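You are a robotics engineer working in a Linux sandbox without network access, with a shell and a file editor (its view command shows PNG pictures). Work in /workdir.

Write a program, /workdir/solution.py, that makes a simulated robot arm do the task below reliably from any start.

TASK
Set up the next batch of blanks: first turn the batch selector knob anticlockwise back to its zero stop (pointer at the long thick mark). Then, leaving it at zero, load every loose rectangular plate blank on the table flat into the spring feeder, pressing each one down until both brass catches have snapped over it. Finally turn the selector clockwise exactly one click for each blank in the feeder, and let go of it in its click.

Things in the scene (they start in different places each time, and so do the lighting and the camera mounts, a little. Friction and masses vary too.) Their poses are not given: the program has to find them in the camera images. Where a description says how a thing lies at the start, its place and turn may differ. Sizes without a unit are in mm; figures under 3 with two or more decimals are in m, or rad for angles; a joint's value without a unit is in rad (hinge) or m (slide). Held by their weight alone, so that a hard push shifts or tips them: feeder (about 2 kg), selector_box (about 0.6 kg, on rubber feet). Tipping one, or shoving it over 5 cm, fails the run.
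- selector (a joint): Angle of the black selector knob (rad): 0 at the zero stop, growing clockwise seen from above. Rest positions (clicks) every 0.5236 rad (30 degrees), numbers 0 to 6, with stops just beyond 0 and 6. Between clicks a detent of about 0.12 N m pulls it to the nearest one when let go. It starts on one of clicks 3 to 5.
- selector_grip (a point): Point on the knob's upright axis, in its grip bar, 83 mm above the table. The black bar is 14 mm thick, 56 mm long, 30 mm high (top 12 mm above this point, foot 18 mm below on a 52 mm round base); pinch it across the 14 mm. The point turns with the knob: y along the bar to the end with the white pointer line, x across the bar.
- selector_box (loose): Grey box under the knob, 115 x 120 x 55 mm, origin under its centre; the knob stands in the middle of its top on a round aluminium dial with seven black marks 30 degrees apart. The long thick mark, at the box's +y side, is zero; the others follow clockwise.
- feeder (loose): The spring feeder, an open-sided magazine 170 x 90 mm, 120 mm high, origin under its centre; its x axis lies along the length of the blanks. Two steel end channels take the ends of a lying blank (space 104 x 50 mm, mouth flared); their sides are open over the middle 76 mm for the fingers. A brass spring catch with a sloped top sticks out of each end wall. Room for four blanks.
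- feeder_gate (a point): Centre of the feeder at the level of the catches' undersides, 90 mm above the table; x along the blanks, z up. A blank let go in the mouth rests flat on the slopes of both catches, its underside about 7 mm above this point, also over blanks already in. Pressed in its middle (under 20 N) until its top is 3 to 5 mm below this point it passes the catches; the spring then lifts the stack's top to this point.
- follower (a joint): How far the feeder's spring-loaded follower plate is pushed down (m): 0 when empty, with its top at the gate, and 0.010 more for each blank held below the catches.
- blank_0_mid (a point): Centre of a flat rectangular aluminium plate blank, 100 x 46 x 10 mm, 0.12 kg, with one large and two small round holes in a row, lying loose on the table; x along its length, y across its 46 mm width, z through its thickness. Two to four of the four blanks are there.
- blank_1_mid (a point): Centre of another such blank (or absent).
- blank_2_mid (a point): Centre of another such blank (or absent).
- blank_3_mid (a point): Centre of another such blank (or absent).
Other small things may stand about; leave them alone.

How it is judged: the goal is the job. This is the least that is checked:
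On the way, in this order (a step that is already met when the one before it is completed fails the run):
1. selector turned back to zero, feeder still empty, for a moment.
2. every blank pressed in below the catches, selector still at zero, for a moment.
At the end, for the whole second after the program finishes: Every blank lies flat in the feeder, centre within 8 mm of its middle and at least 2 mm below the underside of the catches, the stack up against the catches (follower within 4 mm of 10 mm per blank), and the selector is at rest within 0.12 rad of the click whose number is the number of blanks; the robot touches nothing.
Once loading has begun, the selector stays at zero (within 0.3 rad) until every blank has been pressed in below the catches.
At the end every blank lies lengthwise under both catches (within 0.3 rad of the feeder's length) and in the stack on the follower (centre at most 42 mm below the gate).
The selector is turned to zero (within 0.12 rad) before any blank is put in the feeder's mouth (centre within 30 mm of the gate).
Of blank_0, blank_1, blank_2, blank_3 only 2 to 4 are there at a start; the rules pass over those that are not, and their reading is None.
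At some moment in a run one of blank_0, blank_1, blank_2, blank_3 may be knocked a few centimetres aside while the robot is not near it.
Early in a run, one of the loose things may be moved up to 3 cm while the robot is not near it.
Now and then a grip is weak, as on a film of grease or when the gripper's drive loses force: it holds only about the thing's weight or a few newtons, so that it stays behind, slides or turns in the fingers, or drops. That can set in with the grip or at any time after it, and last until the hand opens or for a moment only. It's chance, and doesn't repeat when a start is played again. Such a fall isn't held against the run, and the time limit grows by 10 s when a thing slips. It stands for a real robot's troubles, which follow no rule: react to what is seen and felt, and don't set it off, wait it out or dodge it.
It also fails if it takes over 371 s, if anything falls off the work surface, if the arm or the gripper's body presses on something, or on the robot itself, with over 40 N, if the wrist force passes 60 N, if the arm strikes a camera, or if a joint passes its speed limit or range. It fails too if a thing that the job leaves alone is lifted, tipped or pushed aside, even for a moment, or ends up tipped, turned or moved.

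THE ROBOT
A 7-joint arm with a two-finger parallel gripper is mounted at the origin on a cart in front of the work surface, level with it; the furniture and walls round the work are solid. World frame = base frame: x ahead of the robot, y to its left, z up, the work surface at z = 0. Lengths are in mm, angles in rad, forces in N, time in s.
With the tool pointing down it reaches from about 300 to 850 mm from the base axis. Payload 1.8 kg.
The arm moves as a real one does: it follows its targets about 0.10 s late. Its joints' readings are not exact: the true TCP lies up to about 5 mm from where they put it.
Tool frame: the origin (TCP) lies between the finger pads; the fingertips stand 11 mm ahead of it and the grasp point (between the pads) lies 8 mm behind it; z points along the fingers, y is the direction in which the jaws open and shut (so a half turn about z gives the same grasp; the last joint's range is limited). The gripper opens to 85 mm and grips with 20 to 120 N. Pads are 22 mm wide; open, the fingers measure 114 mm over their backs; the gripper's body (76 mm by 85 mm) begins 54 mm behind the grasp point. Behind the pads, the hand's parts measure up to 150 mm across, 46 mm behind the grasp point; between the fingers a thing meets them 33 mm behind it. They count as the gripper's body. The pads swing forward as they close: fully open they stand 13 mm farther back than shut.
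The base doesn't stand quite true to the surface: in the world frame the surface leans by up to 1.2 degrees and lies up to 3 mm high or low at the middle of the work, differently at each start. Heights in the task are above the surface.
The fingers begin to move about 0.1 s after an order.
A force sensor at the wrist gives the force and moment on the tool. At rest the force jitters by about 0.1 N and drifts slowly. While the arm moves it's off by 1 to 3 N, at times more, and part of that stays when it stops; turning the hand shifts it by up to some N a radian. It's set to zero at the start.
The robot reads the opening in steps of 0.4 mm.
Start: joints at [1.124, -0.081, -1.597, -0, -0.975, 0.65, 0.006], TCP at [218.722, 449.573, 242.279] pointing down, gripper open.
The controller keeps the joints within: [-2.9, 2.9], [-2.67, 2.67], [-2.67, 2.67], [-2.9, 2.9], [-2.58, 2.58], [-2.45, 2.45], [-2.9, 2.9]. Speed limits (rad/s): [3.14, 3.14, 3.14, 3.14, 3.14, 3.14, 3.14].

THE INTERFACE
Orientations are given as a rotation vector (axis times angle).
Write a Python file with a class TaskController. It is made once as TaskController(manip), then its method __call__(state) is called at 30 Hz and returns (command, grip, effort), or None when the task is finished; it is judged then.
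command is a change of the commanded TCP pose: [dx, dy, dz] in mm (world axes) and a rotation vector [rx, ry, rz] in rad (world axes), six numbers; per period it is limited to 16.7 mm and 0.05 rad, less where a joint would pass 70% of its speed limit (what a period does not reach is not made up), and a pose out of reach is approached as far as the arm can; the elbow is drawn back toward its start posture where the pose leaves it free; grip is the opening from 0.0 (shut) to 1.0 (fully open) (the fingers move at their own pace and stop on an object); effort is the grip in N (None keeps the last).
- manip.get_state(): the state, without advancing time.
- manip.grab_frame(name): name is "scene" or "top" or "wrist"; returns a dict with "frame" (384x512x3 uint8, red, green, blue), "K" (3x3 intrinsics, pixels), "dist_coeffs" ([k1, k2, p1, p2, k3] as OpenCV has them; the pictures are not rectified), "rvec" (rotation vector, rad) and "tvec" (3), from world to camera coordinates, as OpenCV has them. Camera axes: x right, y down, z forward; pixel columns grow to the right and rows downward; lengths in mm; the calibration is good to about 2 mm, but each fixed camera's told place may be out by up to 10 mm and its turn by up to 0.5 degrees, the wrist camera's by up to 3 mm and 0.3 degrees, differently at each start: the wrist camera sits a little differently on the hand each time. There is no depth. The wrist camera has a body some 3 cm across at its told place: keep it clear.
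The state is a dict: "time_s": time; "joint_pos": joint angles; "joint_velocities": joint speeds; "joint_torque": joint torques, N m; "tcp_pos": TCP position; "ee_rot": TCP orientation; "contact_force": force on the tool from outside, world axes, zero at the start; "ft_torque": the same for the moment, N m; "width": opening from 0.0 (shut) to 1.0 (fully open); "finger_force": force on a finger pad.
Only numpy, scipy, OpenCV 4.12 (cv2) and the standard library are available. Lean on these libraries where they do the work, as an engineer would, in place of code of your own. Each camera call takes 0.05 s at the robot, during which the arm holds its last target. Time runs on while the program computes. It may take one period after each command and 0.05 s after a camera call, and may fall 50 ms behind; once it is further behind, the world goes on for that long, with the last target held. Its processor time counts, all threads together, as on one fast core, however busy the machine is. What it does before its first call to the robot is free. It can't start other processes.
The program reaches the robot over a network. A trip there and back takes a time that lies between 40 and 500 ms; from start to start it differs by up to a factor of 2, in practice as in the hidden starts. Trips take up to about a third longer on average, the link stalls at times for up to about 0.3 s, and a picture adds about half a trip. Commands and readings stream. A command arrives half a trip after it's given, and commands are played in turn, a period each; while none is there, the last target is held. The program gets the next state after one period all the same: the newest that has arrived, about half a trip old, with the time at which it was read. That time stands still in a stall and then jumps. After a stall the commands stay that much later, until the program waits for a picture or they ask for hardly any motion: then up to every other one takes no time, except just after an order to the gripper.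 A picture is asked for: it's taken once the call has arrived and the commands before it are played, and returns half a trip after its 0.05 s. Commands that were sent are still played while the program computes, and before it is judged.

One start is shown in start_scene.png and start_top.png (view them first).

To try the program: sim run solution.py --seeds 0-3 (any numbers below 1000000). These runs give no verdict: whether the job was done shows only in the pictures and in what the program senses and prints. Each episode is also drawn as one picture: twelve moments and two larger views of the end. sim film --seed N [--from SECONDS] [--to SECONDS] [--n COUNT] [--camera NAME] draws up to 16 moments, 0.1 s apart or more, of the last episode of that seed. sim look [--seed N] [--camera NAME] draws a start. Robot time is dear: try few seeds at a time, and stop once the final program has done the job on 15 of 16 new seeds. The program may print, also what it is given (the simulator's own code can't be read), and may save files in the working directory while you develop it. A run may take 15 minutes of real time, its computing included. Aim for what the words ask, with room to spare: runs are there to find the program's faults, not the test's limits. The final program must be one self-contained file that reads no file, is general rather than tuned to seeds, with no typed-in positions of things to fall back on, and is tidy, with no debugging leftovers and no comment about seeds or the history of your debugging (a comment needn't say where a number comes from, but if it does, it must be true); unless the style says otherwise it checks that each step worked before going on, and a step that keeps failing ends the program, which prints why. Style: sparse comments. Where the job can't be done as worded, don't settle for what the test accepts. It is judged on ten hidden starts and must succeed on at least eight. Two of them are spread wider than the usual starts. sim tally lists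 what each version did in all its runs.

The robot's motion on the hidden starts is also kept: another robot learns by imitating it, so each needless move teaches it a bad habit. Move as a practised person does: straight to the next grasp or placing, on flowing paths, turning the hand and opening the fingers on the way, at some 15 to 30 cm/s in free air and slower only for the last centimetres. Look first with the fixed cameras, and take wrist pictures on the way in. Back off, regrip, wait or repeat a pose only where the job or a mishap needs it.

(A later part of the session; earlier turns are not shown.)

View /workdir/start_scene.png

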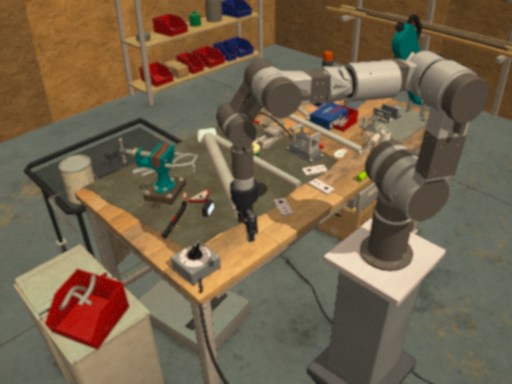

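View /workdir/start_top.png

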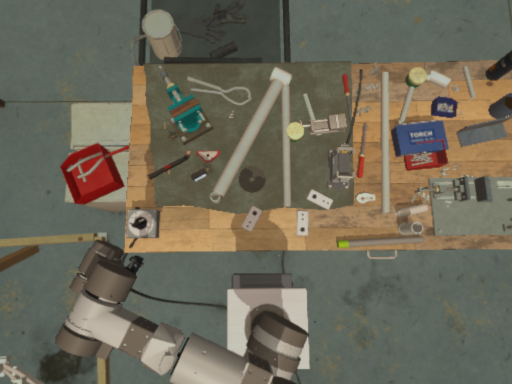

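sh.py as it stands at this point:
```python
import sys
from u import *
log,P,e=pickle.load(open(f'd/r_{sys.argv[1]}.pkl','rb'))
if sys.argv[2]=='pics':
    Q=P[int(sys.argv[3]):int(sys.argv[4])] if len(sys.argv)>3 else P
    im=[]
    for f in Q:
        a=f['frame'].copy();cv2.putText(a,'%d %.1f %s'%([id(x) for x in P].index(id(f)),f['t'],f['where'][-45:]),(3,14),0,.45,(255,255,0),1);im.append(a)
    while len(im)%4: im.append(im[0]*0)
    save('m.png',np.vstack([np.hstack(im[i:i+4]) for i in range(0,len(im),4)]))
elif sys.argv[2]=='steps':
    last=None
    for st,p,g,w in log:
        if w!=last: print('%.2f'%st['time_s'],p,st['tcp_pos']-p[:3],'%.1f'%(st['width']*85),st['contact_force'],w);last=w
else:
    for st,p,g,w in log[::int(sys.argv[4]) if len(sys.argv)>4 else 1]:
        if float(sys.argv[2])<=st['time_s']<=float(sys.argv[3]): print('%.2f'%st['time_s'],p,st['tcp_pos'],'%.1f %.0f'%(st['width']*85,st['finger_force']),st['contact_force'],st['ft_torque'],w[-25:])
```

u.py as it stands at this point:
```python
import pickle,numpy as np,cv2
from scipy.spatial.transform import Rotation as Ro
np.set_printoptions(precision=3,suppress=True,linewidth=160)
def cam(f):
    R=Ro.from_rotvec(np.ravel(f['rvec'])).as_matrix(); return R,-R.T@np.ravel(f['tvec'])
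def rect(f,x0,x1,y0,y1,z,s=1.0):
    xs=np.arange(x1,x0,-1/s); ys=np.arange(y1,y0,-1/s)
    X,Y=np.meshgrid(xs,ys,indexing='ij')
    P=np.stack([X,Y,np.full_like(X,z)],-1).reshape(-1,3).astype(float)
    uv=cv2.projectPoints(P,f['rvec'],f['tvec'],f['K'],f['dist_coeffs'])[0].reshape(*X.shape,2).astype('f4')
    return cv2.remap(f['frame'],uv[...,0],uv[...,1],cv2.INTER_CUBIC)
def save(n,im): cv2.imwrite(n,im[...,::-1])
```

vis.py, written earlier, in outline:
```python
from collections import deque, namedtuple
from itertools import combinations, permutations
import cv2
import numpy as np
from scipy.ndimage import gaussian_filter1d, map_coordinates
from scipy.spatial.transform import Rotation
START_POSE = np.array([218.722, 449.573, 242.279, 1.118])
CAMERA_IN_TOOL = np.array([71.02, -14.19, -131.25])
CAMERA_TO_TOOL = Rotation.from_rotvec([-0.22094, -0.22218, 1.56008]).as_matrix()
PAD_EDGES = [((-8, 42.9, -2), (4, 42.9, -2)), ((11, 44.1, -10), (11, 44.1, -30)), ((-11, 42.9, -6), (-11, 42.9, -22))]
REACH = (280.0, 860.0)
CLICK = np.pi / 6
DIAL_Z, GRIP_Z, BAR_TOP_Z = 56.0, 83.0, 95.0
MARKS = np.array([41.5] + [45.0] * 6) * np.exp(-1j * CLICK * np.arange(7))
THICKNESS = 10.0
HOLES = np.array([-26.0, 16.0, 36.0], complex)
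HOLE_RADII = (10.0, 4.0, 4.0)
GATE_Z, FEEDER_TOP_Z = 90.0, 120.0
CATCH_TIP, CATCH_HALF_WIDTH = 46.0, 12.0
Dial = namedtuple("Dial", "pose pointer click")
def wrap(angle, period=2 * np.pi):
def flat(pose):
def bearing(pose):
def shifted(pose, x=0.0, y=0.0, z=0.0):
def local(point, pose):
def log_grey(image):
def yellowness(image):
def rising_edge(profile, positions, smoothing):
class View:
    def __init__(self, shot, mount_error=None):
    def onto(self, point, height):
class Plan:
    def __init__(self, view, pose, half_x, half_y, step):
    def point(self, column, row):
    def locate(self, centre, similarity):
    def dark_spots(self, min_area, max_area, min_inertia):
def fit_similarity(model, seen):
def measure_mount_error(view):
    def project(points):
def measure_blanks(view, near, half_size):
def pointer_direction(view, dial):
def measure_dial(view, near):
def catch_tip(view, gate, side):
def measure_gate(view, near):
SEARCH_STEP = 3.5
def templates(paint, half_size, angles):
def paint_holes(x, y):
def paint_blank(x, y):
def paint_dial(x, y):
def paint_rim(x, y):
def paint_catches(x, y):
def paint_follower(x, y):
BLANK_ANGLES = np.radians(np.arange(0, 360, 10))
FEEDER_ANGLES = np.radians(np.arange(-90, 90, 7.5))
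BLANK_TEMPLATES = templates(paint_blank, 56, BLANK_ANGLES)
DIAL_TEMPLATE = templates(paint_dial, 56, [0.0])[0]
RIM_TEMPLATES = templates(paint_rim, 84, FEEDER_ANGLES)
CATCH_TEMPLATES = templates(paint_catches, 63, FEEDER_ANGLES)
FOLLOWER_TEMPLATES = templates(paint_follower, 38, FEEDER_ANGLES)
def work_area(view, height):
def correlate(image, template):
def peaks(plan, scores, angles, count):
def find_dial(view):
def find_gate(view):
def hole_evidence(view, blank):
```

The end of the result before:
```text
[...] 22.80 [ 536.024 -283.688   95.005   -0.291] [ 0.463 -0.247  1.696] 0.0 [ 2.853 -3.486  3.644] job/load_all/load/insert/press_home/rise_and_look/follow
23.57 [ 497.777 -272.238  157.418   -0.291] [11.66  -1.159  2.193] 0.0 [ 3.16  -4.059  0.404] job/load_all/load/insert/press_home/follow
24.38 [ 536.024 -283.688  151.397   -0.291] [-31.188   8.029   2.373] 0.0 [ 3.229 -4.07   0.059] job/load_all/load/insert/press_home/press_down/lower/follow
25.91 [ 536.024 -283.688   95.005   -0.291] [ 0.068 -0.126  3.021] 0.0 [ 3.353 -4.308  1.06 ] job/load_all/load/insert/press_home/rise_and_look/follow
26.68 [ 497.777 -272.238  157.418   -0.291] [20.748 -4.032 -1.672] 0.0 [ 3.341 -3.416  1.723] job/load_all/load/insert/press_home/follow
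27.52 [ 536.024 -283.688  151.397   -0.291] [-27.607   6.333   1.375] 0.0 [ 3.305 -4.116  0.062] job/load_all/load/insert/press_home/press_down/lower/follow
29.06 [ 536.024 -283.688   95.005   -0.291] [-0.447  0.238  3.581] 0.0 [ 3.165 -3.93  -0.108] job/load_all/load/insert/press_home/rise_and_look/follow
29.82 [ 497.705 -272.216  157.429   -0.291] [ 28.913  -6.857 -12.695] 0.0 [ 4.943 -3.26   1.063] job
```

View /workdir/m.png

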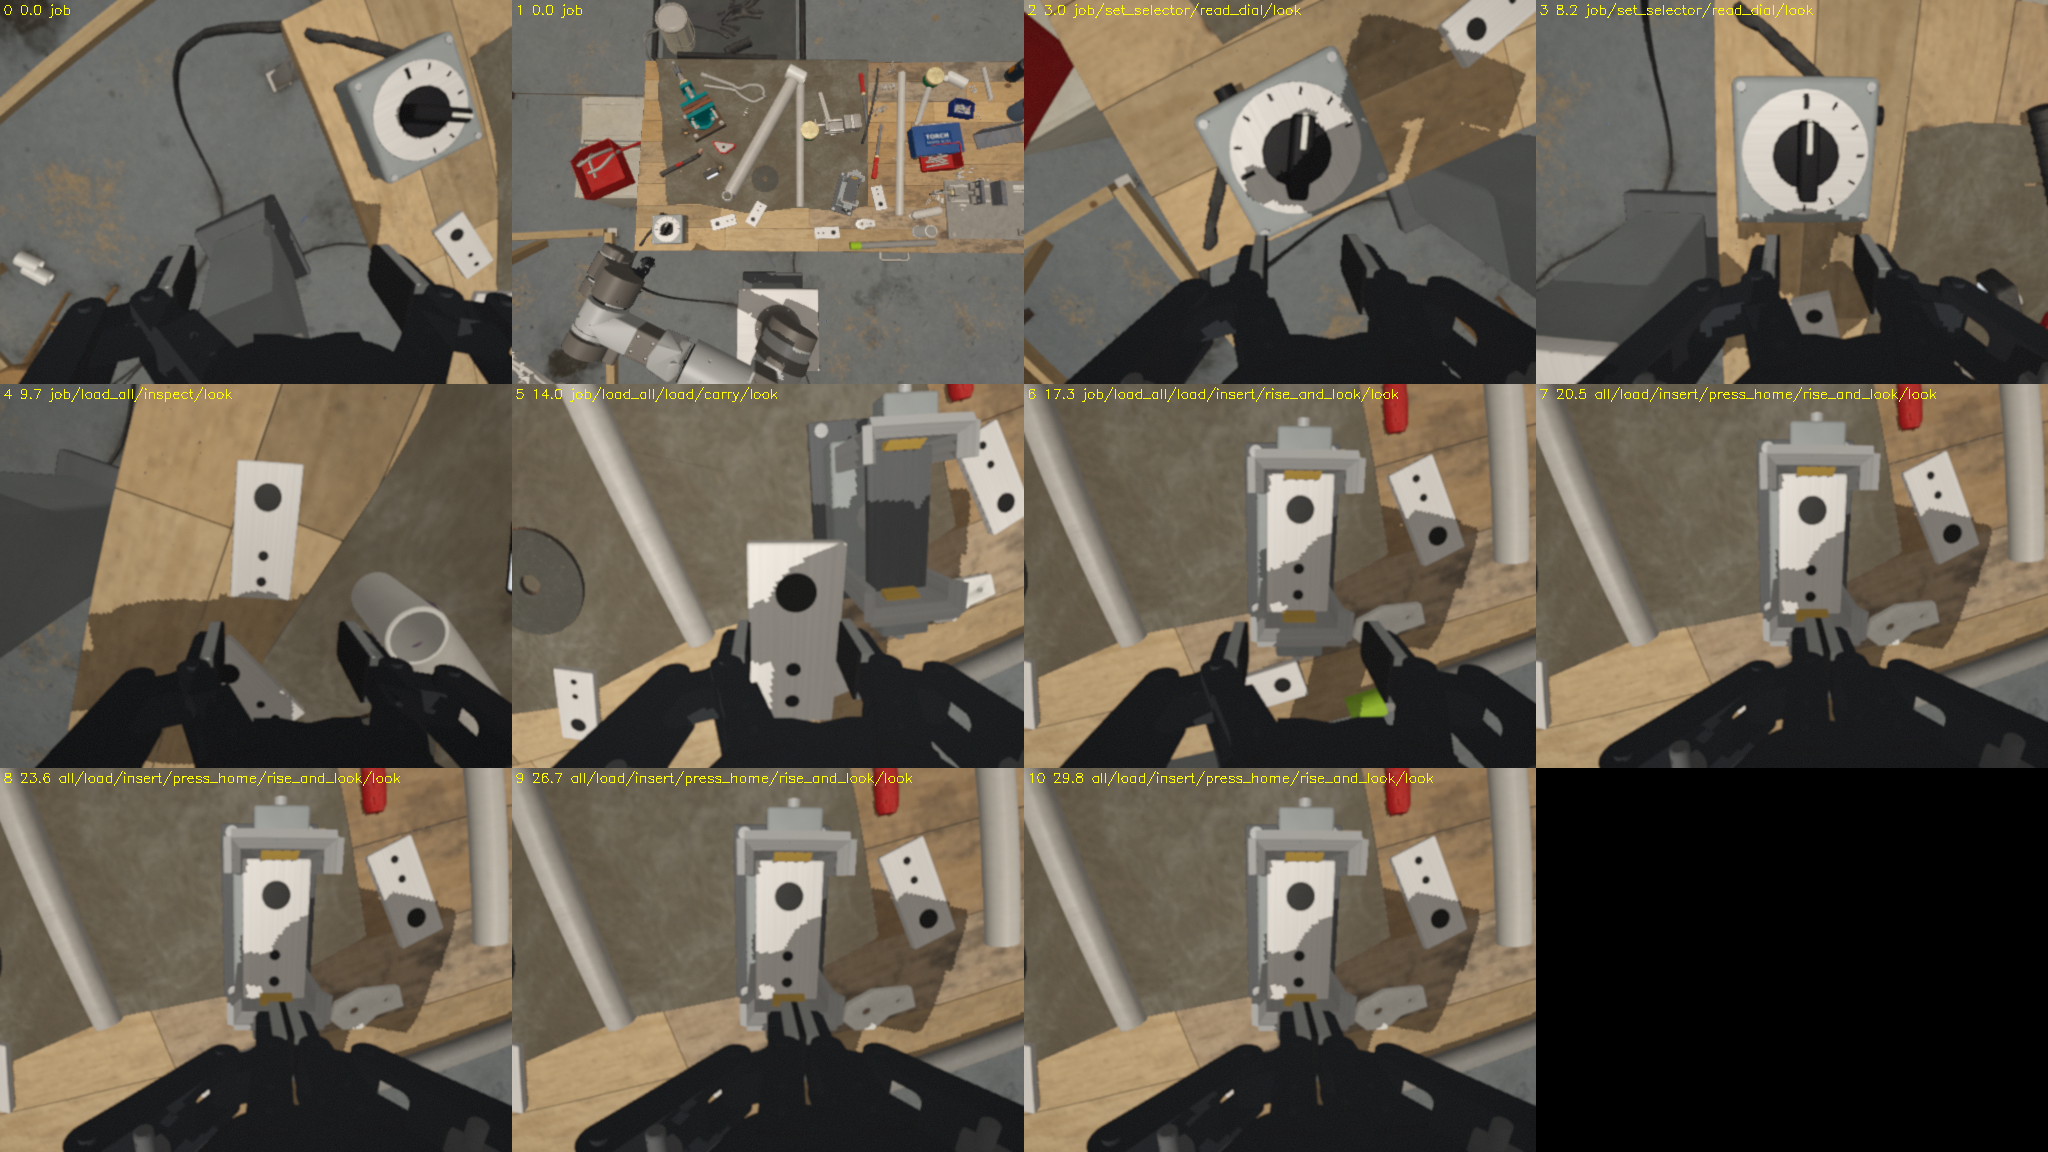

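```bash
cd /workdir; python3 sh.py 1318.869 15.1 17.1;echo; python3 sh.py 1318.869 19.0 20.1; echo; python3 sh.py 1318.869 4.4 7.8 3; python3 sh.py 1318.869 10.8 12.2
```

```bash
cd /workdir; python3 -c "
from u import *
from vis import *
log,P,e=pickle.load(open('d/r_1318.869.pkl','rb'))
A=[]
for i in (5,6,7):
  v=View(P[i],e);g=np.array([536.0,-283.7,87.8,-.29]);print(v.hand-P[i]['pose'],local(v.eye,g))
  p=Plan(v,g,65,30,.125);A.append(p.image)
  print(catch_tip(v,g,-1),catch_tip(v,g,1))
  b=p.image[np.abs(p.ys)<8].astype(float).mean(0)
  for x in np.arange(-50,-43,.5): print(x,b[np.abs(p.xs-x).argmin()],b[np.abs(p.xs+x).argmin()])
save('m.png',np.vstack(A))
"
```

View /workdir/m.png

```text
15.10 [ 535.566 -283.675  122.614   -0.29 ] [ 534.363 -278.939  145.796] 43.1 83 [ 3.33  -4.674 -0.384] [-0.253 -0.112 -0.046] t/press_down/lower/follow
15.14 [ 535.566 -283.675  119.623   -0.29 ] [ 534.887 -282.232  143.044] 43.1 83 [ 2.979 -5.418 -1.207] [-0.286 -0.15  -0.04 ] t/press_down/lower/follow
15.18 [ 535.566 -283.675  116.95    -0.29 ] [ 534.584 -283.348  140.404] 43.1 83 [ 3.631 -5.142 -0.941] [-0.277 -0.152 -0.054] t/press_down/lower/follow
15.21 [ 535.566 -283.675  114.605   -0.29 ] [ 534.034 -283.462  137.608] 43.1 83 [ 2.106 -4.621 -1.671] [-0.159 -0.013 -0.051] t/press_down/lower/follow
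15.24 [ 535.566 -283.675  112.562   -0.29 ] [ 534.639 -283.699  135.192] 43.1 83 [ 2.986 -3.545 -2.389] [-0.124 -0.024 -0.043] t/press_down/lower/follow
15.28 [ 535.566 -283.675  110.763   -0.29 ] [ 536.24  -284.326  133.239] 43.1 83 [ 3.829 -4.413 -1.851] [-0.166 -0.136 -0.038] t/press_down/lower/follow
15.31 [ 535.566 -283.675  109.132   -0.29 ] [ 537.579 -284.923  131.307] 43.1 83 [ 3.406 -4.423 -1.278] [-0.17  -0.156 -0.056] t/press_down/lower/follow
15.33 [ 535.566 -283.675  107.593   -0.29 ] [ 538.168 -285.287  129.521] 43.1 83 [ 3.593 -4.184 -1.228] [-0.167 -0.15  -0.055] t/press_down/lower/follow
15.37 [ 535.566 -283.675  106.088   -0.29 ] [ 538.234 -285.485  126.512] 43.1 83 [ 4.081 -5.073 -1.202] [-0.2   -0.139 -0.058] t/press_down/lower/follow
15.41 [ 535.566 -283.675  104.588   -0.29 ] [ 537.332 -285.077  122.047] 43.1 83 [ 3.5   -5.079 -0.807] [-0.18  -0.106 -0.041] t/press_down/lower/follow
15.44 [ 535.566 -283.675  103.088   -0.29 ] [ 536.349 -284.437  118.445] 43.1 83 [ 3.423 -4.336 -1.626] [-0.142 -0.07  -0.045] t/press_down/lower/follow
15.47 [ 535.566 -283.675  101.588   -0.29 ] [ 535.542 -283.885  115.244] 43.1 83 [ 2.93  -4.16  -2.161] [-0.123 -0.06  -0.046] t/press_down/lower/follow
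15.51 [ 535.566 -283.675  100.088   -0.29 ] [ 535.081 -283.663  112.629] 43.1 83 [ 2.987 -4.258 -2.158] [-0.132 -0.077 -0.044] t/press_down/lower/follow
15.54 [ 535.566 -283.675   98.594   -0.29 ] [ 534.987 -283.741  110.6  ] 43.1 83 [ 2.907 -4.673 -2.118] [-0.174 -0.07  -0.047] t/press_down/lower/follow
15.57 [ 535.566 -283.675   97.124   -0.29 ] [ 535.194 -283.924  109.018] 43.1 83 [ 3.211 -5.01  -1.501] [-0.166 -0.098 -0.045] t/press_down/lower/follow
15.61 [ 535.566 -283.675   95.706   -0.29 ] [ 535.552 -284.054  107.686] 43.1 83 [ 3.805 -4.499 -1.518] [-0.152 -0.115 -0.053] t/press_down/lower/follow
15.64 [ 535.566 -283.675   94.373   -0.29 ] [ 535.648 -284.039  106.443] 43.1 83 [ 3.549 -4.361 -0.611] [-0.108  0.015 -0.046] t/press_down/lower/follow
15.67 [ 535.566 -283.675   93.153   -0.29 ] [ 535.568 -283.979  105.509] 43.1 83 [ 3.226 -3.709  0.156] [-0.097 -0.021 -0.05 ] t/press_down/lower/follow
15.70 [ 535.566 -283.675   92.066   -0.29 ] [ 536.049 -284.284  104.318] 43.1 83 [ 3.486 -3.984  1.047] [-0.114 -0.106 -0.055] t/press_down/lower/follow
15.74 [ 535.566 -283.675   91.115   -0.29 ] [ 536.551 -284.596  102.728] 43.1 83 [ 4.197 -4.264  1.383] [-0.143 -0.108 -0.048] t/press_down/lower/follow
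15.78 [ 535.566 -283.675   90.29    -0.29 ] [ 536.588 -284.613  101.256] 43.1 83 [ 3.234 -3.986  0.26 ] [-0.146 -0.093 -0.042] t/press_down/lower/follow
15.81 [ 535.566 -283.675   89.565   -0.29 ] [ 536.435 -284.491   99.538] 43.1 83 [ 3.484 -4.519 -0.124] [-0.16  -0.064 -0.03 ] t/press_down/lower/follow
15.83 [ 535.566 -283.675   88.911   -0.29 ] [ 536.197 -284.36    98.248] 43.1 84 [ 3.363 -4.196  3.021] [-0.096  0.008 -0.042] t/press_down/lower/follow
15.88 [ 535.566 -283.675   88.295   -0.29 ] [ 536.152 -284.335   96.55 ] 43.1 84 [ 3.519 -4.048  3.439] [ 0.017 -0.007 -0.053] t/press_down/lower/follow
15.91 [ 535.566 -283.675   87.697   -0.29 ] [ 536.155 -284.313   95.36 ] 43.1 84 [ 3.321 -3.543  3.349] [ 0.007  0.03  -0.034] t/press_down/lower/follow
15.93 [ 535.566 -283.675   87.121   -0.29 ] [ 536.157 -284.3     94.454] 43.1 84 [ 3.459 -3.865  3.6  ] [-0.005  0.03  -0.048] t/press_down/lower/follow
15.97 [ 535.566 -283.675   86.582   -0.29 ] [ 536.142 -284.286   92.947] 43.1 84 [ 3.551 -3.528  3.629] [ 0.02  -0.029 -0.063] t/press_down/lower/follow
16.01 [ 535.566 -283.675   86.104   -0.29 ] [ 536.123 -284.28    91.842] 43.1 84 [ 3.459 -3.864  4.218] [ 0.021 -0.073 -0.066] t/press_down/lower/follow
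16.04 [ 535.566 -283.675   85.704   -0.29 ] [ 536.123 -284.263   90.904] 43.1 84 [ 4.016 -4.66   3.991] [-0.014 -0.05  -0.06 ] t/press_down/lower/follow
16.07 [ 535.566 -283.675   85.395   -0.29 ] [ 536.12  -284.253   90.125] 43.1 84 [ 3.911 -4.241  4.251] [ 0.005 -0.077 -0.044] t/press_down/lower/follow
16.10 [ 535.566 -283.675   85.176   -0.29 ] [ 536.116 -284.251   89.616] 43.1 84 [ 4.209 -3.972  4.27 ] [ 0.013 -0.078 -0.058] t/press_down/lower/follow
16.14 [ 535.566 -283.675   85.039   -0.29 ] [ 536.104 -284.243   88.837] 43.1 84 [ 3.972 -4.024  4.212] [ 0.019 -0.058 -0.074] t/press_down/lower/follow
16.18 [ 535.566 -283.675   84.967   -0.29 ] [ 535.923 -284.197   88.221] 43.1 84 [ 3.089 -4.312  3.904] [-0.035 -0.058 -0.078] t/press_down/lower/follow
16.21 [ 535.566 -283.675   84.937   -0.29 ] [ 535.909 -284.183   87.549] 43.1 84 [ 3.839 -4.588  3.643] [-0.    -0.087 -0.061] t/press_down/lower/follow
16.24 [ 535.566 -283.675   84.93    -0.29 ] [ 535.904 -284.181   86.912] 43.1 84 [ 3.981 -4.473  4.046] [ 0.013 -0.098 -0.071] t/press_down/lower/follow
16.27 [ 535.566 -283.675   84.929   -0.29 ] [ 535.903 -284.165   86.355] 43.1 84 [ 4.    -4.656  4.013] [-0.087 -0.105 -0.07 ] t/press_down/lower/follow
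16.31 [ 535.566 -283.675   84.929   -0.29 ] [ 535.902 -284.163   85.931] 43.1 84 [ 3.852 -4.856  4.098] [-0.031 -0.105 -0.064] t/press_down/lower/follow
16.33 [ 535.566 -283.675   84.929   -0.29 ] [ 535.893 -284.16    85.679] 43.1 84 [ 3.913 -4.429  4.2  ] [-0.034 -0.137 -0.057] /load/insert/release/hold
16.38 [ 535.566 -283.675   84.929   -0.29 ] [ 535.894 -284.154   85.384] 43.1 84 [ 3.686 -4.77   3.93 ] [-0.044 -0.15  -0.066] /load/insert/release/hold
16.40 [ 535.566 -283.675   84.929   -0.29 ] [ 535.894 -284.153   85.279] 43.1 84 [ 3.651 -4.755  4.027] [-0.064 -0.133 -0.075] /load/insert/release/hold
16.40 [ 535.566 -283.675   84.929   -0.29 ] [ 535.894 -284.153   85.279] 43.1 84 [ 3.651 -4.755  4.027] [-0.064 -0.133 -0.075] /load/insert/release/hold
16.40 [ 535.566 -283.675   84.929   -0.29 ] [ 535.894 -284.153   85.279] 43.1 84 [ 3.651 -4.755  4.027] [-0.064 -0.133 -0.075] /load/insert/release/hold
16.51 [ 535.566 -283.675   84.929   -0.29 ] [ 535.896 -284.148   85.192] 43.1 84 [ 3.911 -4.437  3.884] [-0.045 -0.148 -0.066] /load/insert/release/hold
16.53 [ 535.566 -283.675   85.005   -0.29 ] [ 535.892 -284.154   85.188] 43.1 84 [ 3.763 -4.546  4.189] [-0.056 -0.128 -0.07 ] sert/rise_and_look/follow
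16.57 [ 535.566 -283.675   85.37    -0.29 ] [ 535.892 -284.155   85.188] 43.1 84 [ 3.95  -4.363  4.057] [-0.032 -0.153 -0.075] sert/rise_and_look/follow
16.61 [ 535.566 -283.675   86.32    -0.29 ] [ 535.843 -284.167   85.098] 46.7 0 [ 3.994 -4.432  0.394] [-0.169 -0.144 -0.05 ] sert/rise_and_look/follow
16.63 [ 535.566 -283.675   88.174   -0.29 ] [ 535.473 -283.997   84.786] 50.3 0 [ 3.284 -4.385  0.223] [-0.163 -0.107 -0.046] sert/rise_and_look/follow
16.68 [ 535.566 -283.675   91.193   -0.29 ] [ 534.804 -283.658   84.035] 56.1 0 [ 2.838 -4.052  0.014] [-0.153 -0.073 -0.057] sert/rise_and_look/follow
16.70 [ 535.566 -283.675   95.527   -0.29 ] [ 534.622 -283.55    83.707] 57.5 0 [ 2.945 -3.988 -0.555] [-0.151 -0.081 -0.046] sert/rise_and_look/follow
16.74 [ 535.541 -283.668  101.156   -0.29 ] [ 534.473 -283.469   83.531] 57.8 0 [ 3.    -4.207 -0.432] [-0.151 -0.089 -0.048] sert/rise_and_look/follow
16.77 [ 535.378 -283.619  107.851   -0.29 ] [ 534.612 -283.524   83.649] 57.8 0 [ 3.022 -4.162 -0.244] [-0.149 -0.09  -0.048] sert/rise_and_look/follow
16.81 [ 534.859 -283.464  115.192   -0.29 ] [ 534.809 -283.634   83.832] 57.8 0 [ 3.255 -4.078 -0.253] [-0.169 -0.107 -0.057] sert/rise_and_look/follow
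16.83 [ 533.71  -283.121  122.663   -0.29 ] [ 534.847 -283.666   83.909] 57.8 0 [ 3.312 -4.236 -0.258] [-0.162 -0.103 -0.055] sert/rise_and_look/follow
16.88 [ 531.665 -282.509  129.774   -0.29 ] [ 534.766 -283.629   83.823] 57.8 0 [ 3.487 -4.27  -0.175] [-0.154 -0.097 -0.048] sert/rise_and_look/follow
16.91 [ 528.556 -281.58   136.158   -0.29 ] [ 534.632 -283.549   83.664] 57.8 0 [ 3.601 -4.47  -0.351] [-0.176 -0.101 -0.05 ] sert/rise_and_look/follow
16.94 [ 524.419 -280.343  141.631   -0.29 ] [ 534.463 -283.448   83.625] 57.8 0 [ 4.073 -5.033 -1.003] [-0.193 -0.168 -0.048] sert/rise_and_look/follow
16.97 [ 519.527 -278.88   146.139   -0.29 ] [ 533.63  -282.995   84.011] 57.8 0 [ 4.23  -5.426 -1.636] [-0.204 -0.204 -0.057] sert/rise_and_look/follow
17.00 [ 514.325 -277.325  149.699   -0.29 ] [ 531.338 -281.797   85.875] 57.8 0 [ 2.991 -4.457 -2.479] [-0.149 -0.079 -0.034] sert/rise_and_look/follow
17.03 [ 509.33  -275.832  152.39    -0.29 ] [ 529.569 -280.874   90.04 ] 57.8 0 [ 1.911 -3.888 -1.602] [-0.115 -0.026 -0.042] sert/rise_and_look/follow
17.07 [ 505.01  -274.541  154.34    -0.29 ] [ 529.387 -280.779   96.702] 57.8 0 [ 2.539 -4.939 -2.24 ] [-0.12  -0.05  -0.044] sert/rise_and_look/follow

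19.02 [ 536.024 -283.688  104.135   -0.291] [ 536.435 -283.911  115.999] 0.0 0 [ 3.409 -4.674 -0.159] [-0.166 -0.114 -0.049] e/press_down/lower/follow
19.06 [ 536.024 -283.688  102.937   -0.291] [ 536.54  -283.956  114.652] 0.0 0 [ 3.432 -4.683  0.166] [-0.162 -0.109 -0.063] e/press_down/lower/follow
19.09 [ 536.024 -283.688  101.875   -0.291] [ 536.53  -283.945  113.176] 0.0 0 [ 3.318 -4.756 -0.396] [-0.166 -0.121 -0.052] e/press_down/lower/follow
19.12 [ 536.024 -283.688  100.949   -0.291] [ 536.452 -283.911  111.608] 0.0 0 [ 3.103 -4.658  0.286] [-0.157 -0.106 -0.047] e/press_down/lower/follow
19.15 [ 536.024 -283.688  100.146   -0.291] [ 536.375 -283.867  110.401] 0.0 0 [ 3.305 -4.634 -0.018] [-0.154 -0.105 -0.05 ] e/press_down/lower/follow
19.19 [ 536.024 -283.688   99.438   -0.291] [ 536.242 -283.8    108.38 ] 0.0 0 [ 2.657 -3.938 -0.047] [-0.146 -0.096 -0.041] e/press_down/lower/follow
19.22 [ 536.024 -283.688   98.795   -0.291] [ 536.167 -283.762  107.192] 0.0 0 [ 3.076 -3.836  0.327] [-0.155 -0.109 -0.041] e/press_down/lower/follow
19.26 [ 536.024 -283.688   98.185   -0.291] [ 536.066 -283.706  105.302] 0.0 0 [ 2.821 -4.147 -0.376] [-0.156 -0.108 -0.047] e/press_down/lower/follow
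19.29 [ 536.024 -283.688   97.591   -0.291] [ 535.99  -283.665  103.909] 0.0 0 [ 2.929 -4.412 -0.603] [-0.155 -0.096 -0.043] e/press_down/lower/follow
19.32 [ 536.024 -283.688   97.019   -0.291] [ 535.927 -283.632  102.658] 0.0 0 [ 3.17  -4.448 -0.584] [-0.158 -0.084 -0.058] e/press_down/lower/follow
19.36 [ 536.024 -283.688   96.49    -0.291] [ 535.88  -283.614  101.561] 0.0 0 [ 2.71  -4.739 -1.254] [-0.175 -0.096 -0.049] e/press_down/lower/follow
19.39 [ 536.024 -283.688   96.024   -0.291] [ 535.869 -283.606  100.633] 0.0 0 [ 3.108 -4.28  -0.607] [-0.163 -0.1   -0.049] e/press_down/lower/follow
19.43 [ 536.024 -283.688   95.64    -0.291] [ 535.89  -283.617   99.861] 0.0 0 [ 3.291 -4.193 -0.521] [-0.157 -0.103 -0.062] e/press_down/lower/follow
19.45 [ 536.024 -283.688   95.347   -0.291] [ 535.934 -283.64    99.374] 0.0 0 [ 3.045 -4.101 -0.154] [-0.161 -0.099 -0.035] e/press_down/lower/follow
19.49 [ 536.024 -283.688   95.144   -0.291] [ 536.03  -283.692   98.666] 0.0 0 [ 3.624 -4.463 -0.191] [-0.166 -0.106 -0.043] e/press_down/lower/follow
19.52 [ 536.024 -283.688   95.02    -0.291] [ 536.111 -283.732   98.149] 0.0 0 [ 3.593 -4.507 -0.143] [-0.152 -0.104 -0.058] e/press_down/lower/follow
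19.56 [ 536.024 -283.688   94.958   -0.291] [ 536.124 -283.736   97.802] 0.0 2 [ 3.294 -3.866  3.545] [-0.046 -0.014 -0.056] e/press_down/lower/follow
19.59 [ 536.024 -283.688   94.934   -0.291] [ 536.14  -283.743   97.727] 0.0 2 [ 2.721 -3.317  3.909] [ 0.005  0.042 -0.055] e/press_down/lower/follow
19.62 [ 536.024 -283.688   94.929   -0.291] [ 536.269 -283.816   97.564] 0.0 2 [ 2.803 -3.384  4.094] [-0.048  0.071 -0.039] e/press_down/lower/follow
19.65 [ 536.024 -283.688   94.929   -0.291] [ 536.426 -283.897   97.306] 0.0 2 [ 2.833 -3.471  4.327] [-0.046  0.057 -0.053] e/press_down/lower/follow
19.69 [ 536.024 -283.688   95.005   -0.291] [ 536.489 -283.937   96.706] 0.0 2 [ 2.917 -3.769  3.989] [-0.027  0.009 -0.05 ] home/rise_and_look/follow
19.73 [ 536.024 -283.688   95.37    -0.291] [ 536.484 -283.928   96.226] 0.0 2 [ 2.818 -3.777  4.105] [-0.062  0.003 -0.052] home/rise_and_look/follow
19.76 [ 536.024 -283.688   96.32    -0.291] [ 536.477 -283.917   95.858] 0.0 2 [ 2.996 -3.923  3.841] [-0.071 -0.017 -0.044] home/rise_and_look/follow
19.79 [ 536.024 -283.688   98.174   -0.291] [ 536.475 -283.918   95.623] 0.0 2 [ 2.937 -3.748  4.02 ] [-0.067 -0.032 -0.055] home/rise_and_look/follow
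19.82 [ 536.024 -283.688  101.193   -0.291] [ 536.473 -283.919   95.497] 0.0 2 [ 2.992 -3.913  3.977] [-0.059 -0.045 -0.058] home/rise_and_look/follow
19.85 [ 535.989 -283.677  105.501   -0.291] [ 536.476 -283.913   95.444] 0.0 2 [ 3.01  -3.993  3.985] [-0.093 -0.035 -0.067] home/rise_and_look/follow
19.89 [ 535.786 -283.617  111.002   -0.291] [ 536.473 -283.913   95.41 ] 0.0 2 [ 3.099 -3.913  4.233] [-0.091 -0.042 -0.043] home/rise_and_look/follow
19.93 [ 535.186 -283.437  117.381   -0.291] [ 536.477 -283.92    95.415] 0.0 2 [ 3.252 -3.937  3.99 ] [-0.069 -0.049 -0.045] home/rise_and_look/follow
19.96 [ 533.913 -283.056  124.176   -0.291] [ 536.477 -283.912   95.412] 0.0 2 [ 3.172 -3.876  4.186] [-0.08  -0.06  -0.051] home/rise_and_look/follow
19.99 [ 531.707 -282.395  130.883   -0.291] [ 536.475 -283.915   95.41 ] 0.0 2 [ 3.314 -3.905  3.947] [-0.085 -0.04  -0.057] home/rise_and_look/follow
20.02 [ 528.427 -281.413  137.055   -0.291] [ 536.473 -283.916   95.409] 0.0 2 [ 3.07  -3.858  4.081] [-0.077 -0.05  -0.058] home/rise_and_look/follow
20.06 [ 524.149 -280.133  142.381   -0.291] [ 536.451 -283.901   95.466] 0.0 2 [ 4.356 -4.581  3.056] [-0.175 -0.237 -0.054] home/rise_and_look/follow
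20.09 [ 519.178 -278.644  146.741   -0.291] [ 535.877 -283.607   96.133] -0.0 2 [ 6.211 -5.724  1.107] [-0.3   -0.424 -0.058] home/rise_and_look/follow

4.40 [384.53  435.005  82.836  -0.484] [385.029 434.626  88.358] 38.1 0 [ 2.662 -4.953 -0.452] [-0.207 -0.102 -0.061] or/turn_knob/lower/follow
4.49 [384.53  435.005  82.836  -0.484] [384.816 434.457  84.328] 38.1 0 [ 3.254 -4.848 -0.652] [-0.185 -0.098 -0.068] ctor/turn_knob/close/hold
4.59 [384.53  435.005  82.836  -0.484] [384.923 434.44   82.895] 38.1 0 [ 3.466 -5.246 -0.437] [-0.192 -0.098 -0.067] ctor/turn_knob/close/hold
4.70 [384.53  435.005  82.836  -0.484] [385.238 434.957  83.221] 38.1 0 [ 3.026 -4.92   0.115] [-0.186 -0.108 -0.052] ctor/turn_knob/close/hold
4.79 [384.53  435.005  82.836  -0.484] [385.111 434.683  82.946] 26.2 0 [ 3.009 -5.455 -0.454] [-0.205 -0.111 -0.047] ctor/turn_knob/close/hold
4.89 [384.53  435.005  82.836  -0.484] [385.067 434.594  83.335] 13.3 50 [ 2.01  -6.461 -3.344] [-0.421  0.06  -0.037] ctor/turn_knob/close/hold
5.00 [384.53  435.005  82.836  -0.482] [385.065 434.581  83.282] 13.3 51 [ 2.227 -6.439  1.401] [-0.291  0.005 -0.045] selector/turn_knob/follow
5.10 [384.53  435.005  82.836  -0.455] [385.062 434.586  83.271] 13.3 51 [ 2.287 -6.671  2.232] [-0.322  0.002 -0.051] selector/turn_knob/follow
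5.20 [384.53  435.005  82.836  -0.377] [385.071 434.588  83.268] 13.3 51 [ 1.921 -6.958  2.424] [-0.372  0.033 -0.072] selector/turn_knob/follow
5.29 [384.53  435.005  82.836  -0.264] [385.072 434.586  83.264] 13.3 51 [ 2.055 -7.174  2.869] [-0.397  0.078 -0.094] selector/turn_knob/follow
5.40 [384.53  435.005  82.836  -0.144] [385.076 434.591  83.267] 13.3 51 [ 1.591 -6.421  2.356] [-0.396  0.09  -0.168] selector/turn_knob/follow
5.49 [384.53  435.005  82.836  -0.024] [385.082 434.584  83.265] 13.3 51 [ 1.889 -7.035  3.564] [-0.376  0.08  -0.222] selector/turn_knob/follow
5.60 [384.53  435.005  82.836   0.096] [385.082 434.584  83.267] 13.3 51 [ 1.562 -6.005  3.513] [-0.354  0.085 -0.079] selector/turn_knob/follow
5.70 [384.53  435.005  82.836   0.216] [385.08  434.59   83.256] 13.3 51 [ 1.648 -6.144  4.762] [-0.366  0.109  0.022] selector/turn_knob/follow
5.80 [384.53  435.005  82.836   0.336] [385.085 434.585  83.251] 13.3 51 [ 1.749 -5.437  4.888] [-0.338  0.143 -0.052] selector/turn_knob/follow
5.90 [384.53  435.005  82.836   0.456] [385.089 434.574  83.245] 13.3 51 [ 1.216 -6.08   5.536] [-0.324  0.143 -0.197] selector/turn_knob/follow
6.00 [384.53  435.005  82.836   0.576] [385.09  434.57   83.247] 13.3 51 [ 1.894 -3.959  5.535] [-0.282  0.134 -0.124] selector/turn_knob/follow
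6.10 [384.53  435.005  82.836   0.696] [385.092 434.568  83.245] 13.3 51 [ 1.048 -3.601  5.349] [-0.278  0.155  0.031] selector/turn_knob/follow
6.20 [384.53  435.005  82.836   0.816] [385.097 434.564  83.245] 13.3 51 [ 0.525 -4.074  5.475] [-0.275  0.153  0.008] selector/turn_knob/follow
6.30 [384.53  435.005  82.836   0.936] [385.105 434.559  83.244] 13.3 51 [-0.66  -4.138  5.293] [-0.234  0.188 -0.134] selector/turn_knob/follow
6.40 [384.53  435.005  82.836   1.056] [385.113 434.554  83.25 ] 13.3 51 [-0.572 -3.443  4.869] [-0.24   0.206 -0.162] selector/turn_knob/follow
6.50 [384.53  435.005  82.836   1.176] [385.111 434.553  83.241] 13.3 51 [-1.628 -3.374  5.043] [-0.22   0.228 -0.01 ] selector/turn_knob/follow
6.60 [384.53  435.005  82.836   1.296] [385.121 434.554  83.242] 13.3 51 [-1.457 -3.505  5.287] [-0.201  0.249  0.054] selector/turn_knob/follow
6.70 [384.53  435.005  82.836   1.416] [385.133 434.553  83.242] 13.3 51 [-0.661 -2.937  5.983] [-0.231  0.276 -0.06 ] selector/turn_knob/follow
6.80 [384.53  435.005  82.836   1.524] [385.139 434.553  83.241] 13.3 51 [-2.743 -3.134  5.363] [-0.195  0.322 -0.169] selector/turn_knob/follow
6.90 [384.53  435.005  82.836   1.591] [385.149 434.552  83.242] 13.3 51 [-3.206 -3.159  7.034] [-0.211  0.337 -0.062] selector/turn_knob/follow
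6.99 [384.53  435.005  82.836   1.61 ] [385.149 434.559  83.241] 13.3 51 [-2.875 -3.142  5.671] [-0.218  0.342  0.062] selector/turn_knob/follow
7.10 [384.53  435.005  82.836   1.611] [385.154 434.559  83.237] 13.3 51 [-3.489 -2.643  5.947] [-0.205  0.387  0.051] selector/turn_knob/follow
7.19 [384.53  435.005  82.836   1.611] [385.161 434.557  83.238] 13.3 51 [-3.508 -2.867  5.906] [-0.198  0.371  0.025] or/turn_knob/release/hold
7.30 [384.53  435.005  82.836   1.611] [385.165 434.558  83.241] 13.3 51 [-3.48  -3.104  5.289] [-0.199  0.382 -0.012] or/turn_knob/release/hold
7.39 [384.53  435.005  83.906   1.611] [385.285 434.693  82.987] 15.5 0 [-2.814 -1.472  0.515] [-0.132  0.117  0.009] selector/turn_knob/follow
7.50 [384.532 434.967  90.986   1.611] [385.923 435.599  82.684] 31.3 0 [-1.969 -1.116  0.154] [-0.094  0.089 -0.002] selector/turn_knob/follow
7.60 [384.606 433.112 106.405   1.611] [385.384 435.681  82.305] 38.1 0 [-2.254 -0.484 -0.48 ] [-0.051  0.096  0.001] selector/turn_knob/follow
7.70 [384.932 424.911 125.62    1.611] [384.614 434.968  82.608] 38.1 0 [-1.641  0.957 -0.666] [ 0.043  0.042 -0.009] selector/turn_knob/follow
7.80 [385.495 410.754 143.798   1.611] [379.886 429.529  87.702] 38.1 0 [-2.724 -0.37  -2.477] [-0.082  0.131 -0.005] selector/turn_knob/follow
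10.82 [415.133 219.22   15.575   1.849] [416.24  219.015  32.73 ] 57.8 0 [-3.536 -1.337 -0.352] [-0.029  0.132 -0.005] ll/load/pick/lower/follow
10.85 [415.133 219.22   14.72    1.849] [415.831 218.802  29.155] 57.8 0 [-3.678 -0.906 -0.965] [-0.014  0.131  0.001] ll/load/pick/lower/follow
10.89 [415.133 219.22   14.092   1.849] [415.404 218.576  25.339] 57.8 0 [-2.992 -0.906 -0.492] [-0.035  0.129  0.016] ll/load/pick/lower/follow
10.93 [415.133 219.22   13.678   1.849] [415.237 218.499  22.866] 57.8 0 [-3.259 -1.052 -1.157] [-0.043  0.137  0.001] ll/load/pick/lower/follow
10.95 [415.133 219.22   13.441   1.849] [415.229 218.518  21.332] 57.8 0 [-2.867 -0.816 -0.874] [-0.035  0.135  0.003] ll/load/pick/lower/follow
10.99 [415.133 219.22   13.332   1.849] [415.368 218.661  19.262] 57.8 0 [-3.274 -0.447 -0.818] [-0.041  0.127  0.003] ll/load/pick/lower/follow
11.03 [415.133 219.22   13.295   1.849] [415.533 218.813  17.934] 57.8 0 [-3.104 -0.769 -0.244] [-0.027  0.116 -0.005] ll/load/pick/lower/follow
11.06 [415.133 219.22   13.289   1.849] [415.662 218.951  16.809] 57.8 0 [-2.892 -0.585 -0.324] [-0.03   0.122  0.012] ll/load/pick/lower/follow
11.09 [415.133 219.22   13.289   1.849] [415.7   219.046  15.847] 57.8 0 [-3.224 -0.772 -0.481] [-0.031  0.127  0.012] ll/load/pick/lower/follow
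11.12 [415.133 219.22   13.289   1.849] [415.648 219.092  15.045] 57.8 0 [-3.542 -0.791 -0.488] [-0.029  0.121  0.001] _all/load/pick/close/hold
11.15 [415.133 219.22   13.289   1.849] [415.578 219.103  14.563] 57.8 0 [-3.645 -0.538 -0.806] [-0.027  0.131  0.013] _all/load/pick/close/hold
11.19 [415.133 219.22   13.289   1.849] [415.45  219.11   13.994] 57.8 0 [-3.711 -0.415 -0.64 ] [-0.047  0.142  0.016] _all/load/pick/close/hold
11.22 [415.133 219.22   13.289   1.849] [415.411 219.14   13.759] 57.8 0 [-3.377 -0.589 -0.497] [-0.045  0.14   0.013] _all/load/pick/close/hold
11.26 [415.133 219.22   13.289   1.849] [415.425 219.195  13.668] 57.8 0 [-3.675 -0.862 -0.429] [-0.03   0.142  0.007] _all/load/pick/close/hold
11.29 [415.133 219.22   13.289   1.849] [415.496 219.274  13.684] 57.8 0 [-3.722 -0.699 -0.576] [-0.023  0.132  0.003] _all/load/pick/close/hold
11.32 [415.133 219.22   13.289   1.849] [415.567 219.346  13.723] 57.8 0 [-3.781 -0.613 -0.396] [-0.029  0.126  0.008] _all/load/pick/close/hold
11.36 [415.133 219.22   13.289   1.849] [415.62  219.404  13.743] 57.8 0 [-3.697 -0.51  -0.4  ] [-0.028  0.143  0.001] _all/load/pick/close/hold
11.39 [415.133 219.22   13.289   1.849] [415.617 219.421  13.724] 54.3 0 [-3.575 -0.621 -0.459] [-0.045  0.137  0.001] _all/load/pick/close/hold
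11.42 [415.133 219.22   13.289   1.849] [415.578 219.411  13.691] 50.7 0 [-3.641 -0.89  -0.672] [-0.028  0.142 -0.003] _all/load/pick/close/hold
11.46 [415.133 219.22   13.289   1.849] [415.518 219.395  13.719] 44.9 28 [-5.142 -2.219 29.553] [-0.127 -0.061  0.012] _all/load/pick/close/hold
11.49 [415.133 219.22   13.289   1.849] [416.502 219.709  14.702] 43.1 83 [-3.946 -1.267 -0.653] [-0.121  0.174 -0.001] _all/load/pick/close/hold
11.53 [415.133 219.22   13.289   1.849] [417.297 220.4    14.274] 43.1 85 [-1.242  0.363 14.964] [ 0.044 -0.218  0.015] _all/load/pick/close/hold
11.56 [415.133 219.22   13.366   1.849] [417.292 220.305  14.371] 43.1 83 [-2.685  0.167  2.218] [ 0.069  0.086 -0.003] oad_all/load/carry/follow
11.58 [415.133 219.22   13.73    1.849] [417.187 220.223  14.328] 43.1 84 [-2.025  0.141  4.999] [ 0.066 -0.021  0.002] oad_all/load/carry/follow
11.62 [415.133 219.22   14.681   1.849] [417.134 220.204  14.323] 43.1 84 [-2.504 -0.346  5.683] [-0.075  0.083 -0.008] oad_all/load/carry/follow
11.66 [415.133 219.22   16.534   1.849] [417.133 220.196  14.328] 43.1 84 [-2.48   0.107  5.282] [0.044 0.088 0.019] oad_all/load/carry/follow
11.69 [415.133 219.22   19.554   1.849] [417.133 220.201  14.327] 43.1 84 [-2.514 -0.245  5.143] [-0.058  0.049 -0.004] oad_all/load/carry/follow
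11.72 [415.143 219.18   23.85    1.849] [417.131 220.2    14.324] 43.1 84 [-2.471 -0.084  5.299] [-0.014  0.086  0.006] oad_all/load/carry/follow
11.76 [415.196 218.965  29.297   1.847] [417.128 220.199  14.325] 43.1 84 [-2.465  0.126  5.033] [0.027 0.082 0.001] oad_all/load/carry/follow
11.79 [415.348 218.348  35.538   1.844] [417.134 220.199  14.329] 43.1 84 [-2.099 -0.205  4.678] [-0.06   0.056 -0.005] oad_all/load/carry/follow
11.82 [415.666 217.065  42.063   1.837] [417.132 220.201  14.328] 43.1 84 [-2.257  0.049  5.294] [-0.008  0.082  0.01 ] oad_all/load/carry/follow
11.86 [416.207 214.874  48.331   1.825] [417.129 220.201  14.326] 43.1 84 [-2.321  0.149  5.302] [-0.016  0.063  0.009] oad_all/load/carry/follow
11.89 [417.014 211.61   53.892   1.808] [417.131 220.201  14.35 ] 43.1 84 [-1.678 -0.176  2.611] [ 0.009 -0.024  0.003] oad_all/load/carry/follow
11.93 [418.099 207.224  58.487   1.784] [416.294 219.766  14.518] 43.1 83 [-0.78   0.277 -2.221] [ 0.087 -0.084  0.002] oad_all/load/carry/follow
11.95 [419.442 201.792  62.111   1.755] [414.17  218.652  15.175] 43.1 83 [-1.05  -0.444 -3.839] [0.016 0.015 0.005] oad_all/load/carry/follow
11.99 [420.997 195.502  64.939   1.721] [409.917 216.4    18.368] 43.1 83 [-4.073 -1.082 -3.803] [-0.086  0.211  0.006] oad_all/load/carry/follow
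12.03 [422.703 188.605  67.204   1.683] [407.766 215.312  22.977] 43.1 83 [-4.817 -2.013 -4.15 ] [-0.094  0.275  0.003] oad_all/load/carry/follow
12.06 [424.493 181.363  69.148   1.644] [407.536 215.168  29.333] 43.1 83 [-4.932  0.16  -3.879] [-0.019  0.262 -0.008] oad_all/load/carry/follow
12.09 [426.317 173.986  70.966   1.604] [409.34  215.304  37.023] 43.1 83 [-3.943  0.834 -2.486] [0.062 0.245 0.011] oad_all/load/carry/follow
12.12 [428.148 166.583  72.761   1.564] [412.652 214.628  45.072] 43.1 83 [-2.76   0.325 -1.016] [0.109 0.134 0.016] oad_all/load/carry/follow
12.15 [429.978 159.18   74.555   1.524] [415.35  213.295  50.616] 43.1 83 [-1.356  0.937 -0.348] [0.128 0.045 0.018] oad_all/load/carry/follow
12.18 [431.809 151.777  76.35    1.484] [418.223 210.139  56.718] 43.1 83 [-1.696  1.377  0.553] [0.141 0.037 0.022] oad_all/load/carry/follow
```

```text
[-2.022  3.142 -0.733  0.008] (28.321420747923007+90.668636929841j)
(-46.99999999999997-1.1000000000000156j) (46.29999999999997-1.2500000000000178j)
-50.0 [124.709  99.362  45.063] [170.291 138.244  62.598]
-49.5 [125.906  99.921  45.504] [169.472 137.488  62.606]
-49.0 [126.118 100.079  45.898] [168.213 136.63   62.11 ]
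-48.5 [124.661  98.984  45.709] [167.819 136.457  62.047]
-48.0 [120.315  95.78   45.961] [168.591 137.157  62.008]
-47.5 [110.197  88.78   47.228] [168.843 137.016  61.89 ]
-47.0 [93.543 77.685 49.819] [163.331 132.252  63.079]
-46.5 [74.929 66.134 52.661] [146.    119.606  68.969]
-46.0 [60.567 58.205 53.969] [121.236 105.307  80.598]
-45.5 [54.252 54.811 54.402] [103.803  98.937  92.575]
-45.0 [53.795 54.575 54.323] [99.976 99.74  98.465]
-44.5 [54.512 55.118 54.433] [101.22  101.457  99.921]
-44.0 [54.48  54.913 54.181] [101.858 101.701 100.205]
-43.5 [54.165 54.472 53.811] [102.008 101.961 100.22 ]
[5.597 0.095 5.879 0.004] (35.88297957658274+18.131384745920784j)
(-48.19999999999996-0.70000000000001j) (46.39999999999997-0.9000000000000128j)
-50.0 [114.283  90.157  39.331] [160.528 129.323  57.449]
-49.5 [114.157  89.913  40.378] [160.307 129.15   57.551]
-49.0 [113.346  89.63   43.567] [159.346 128.291  57.299]
-48.5 [113.819  93.236  57.402] [158.268 127.354  56.811]
-48.0 [115.858  99.898  75.575] [157.575 126.929  57.102]
-47.5 [119.575 108.984  94.291] [157.638 126.118  55.047]
-47.0 [123.575 117.157 108.992] [157.472 126.433  60.567]
-46.5 [125.528 120.252 113.465] [163.189 138.039  91.378]
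-46.0 [126.921 122.496 116.236] [178.094 162.646 140.205]
-45.5 [127.331 122.693 116.102] [198.874 190.299 178.165]
-45.0 [127.732 123.063 116.228] [214.953 209.213 200.945]
-44.5 [127.693 122.811 116.039] [222.386 216.669 208.409]
-44.0 [127.126 122.173 115.638] [223.094 217.079 208.433]
-43.5 [126.378 121.677 114.85 ] [222.504 216.465 207.772]
[3.533 1.018 3.027 0.003] (34.64480637465457+18.336773226003405j)
(-48.099999999999966-1.0000000000000142j) (46.39999999999997-0.8500000000000121j)
-50.0 [115.252  90.087  39.622] [160.992 129.551  57.543]
-49.5 [114.858  89.858  40.693] [160.52  129.354  57.535]
-49.0 [114.157  90.315  44.087] [159.638 128.654  57.26 ]
-48.5 [114.094  93.197  55.591] [158.252 127.551  57.126]
-48.0 [116.181  99.913  73.512] [157.551 126.559  56.173]
-47.5 [119.583 107.992  89.866] [158.094 126.882  56.386]
-47.0 [123.173 115.89  105.087] [159.535 129.126  62.047]
-46.5 [124.89  119.472 111.811] [164.079 138.63   91.953]
-46.0 [125.567 120.717 114.039] [178.535 162.929 139.039]
-45.5 [125.567 120.992 114.591] [199.205 191.291 180.252]
-45.0 [125.425 120.819 114.244] [215.417 209.331 200.646]
-44.5 [125.638 120.772 114.024] [221.661 215.732 207.228]
-44.0 [125.693 120.724 113.976] [223.551 217.638 209.071]
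-43.5 [125.669 120.803 114.118] [223.52  217.598 208.795]
```

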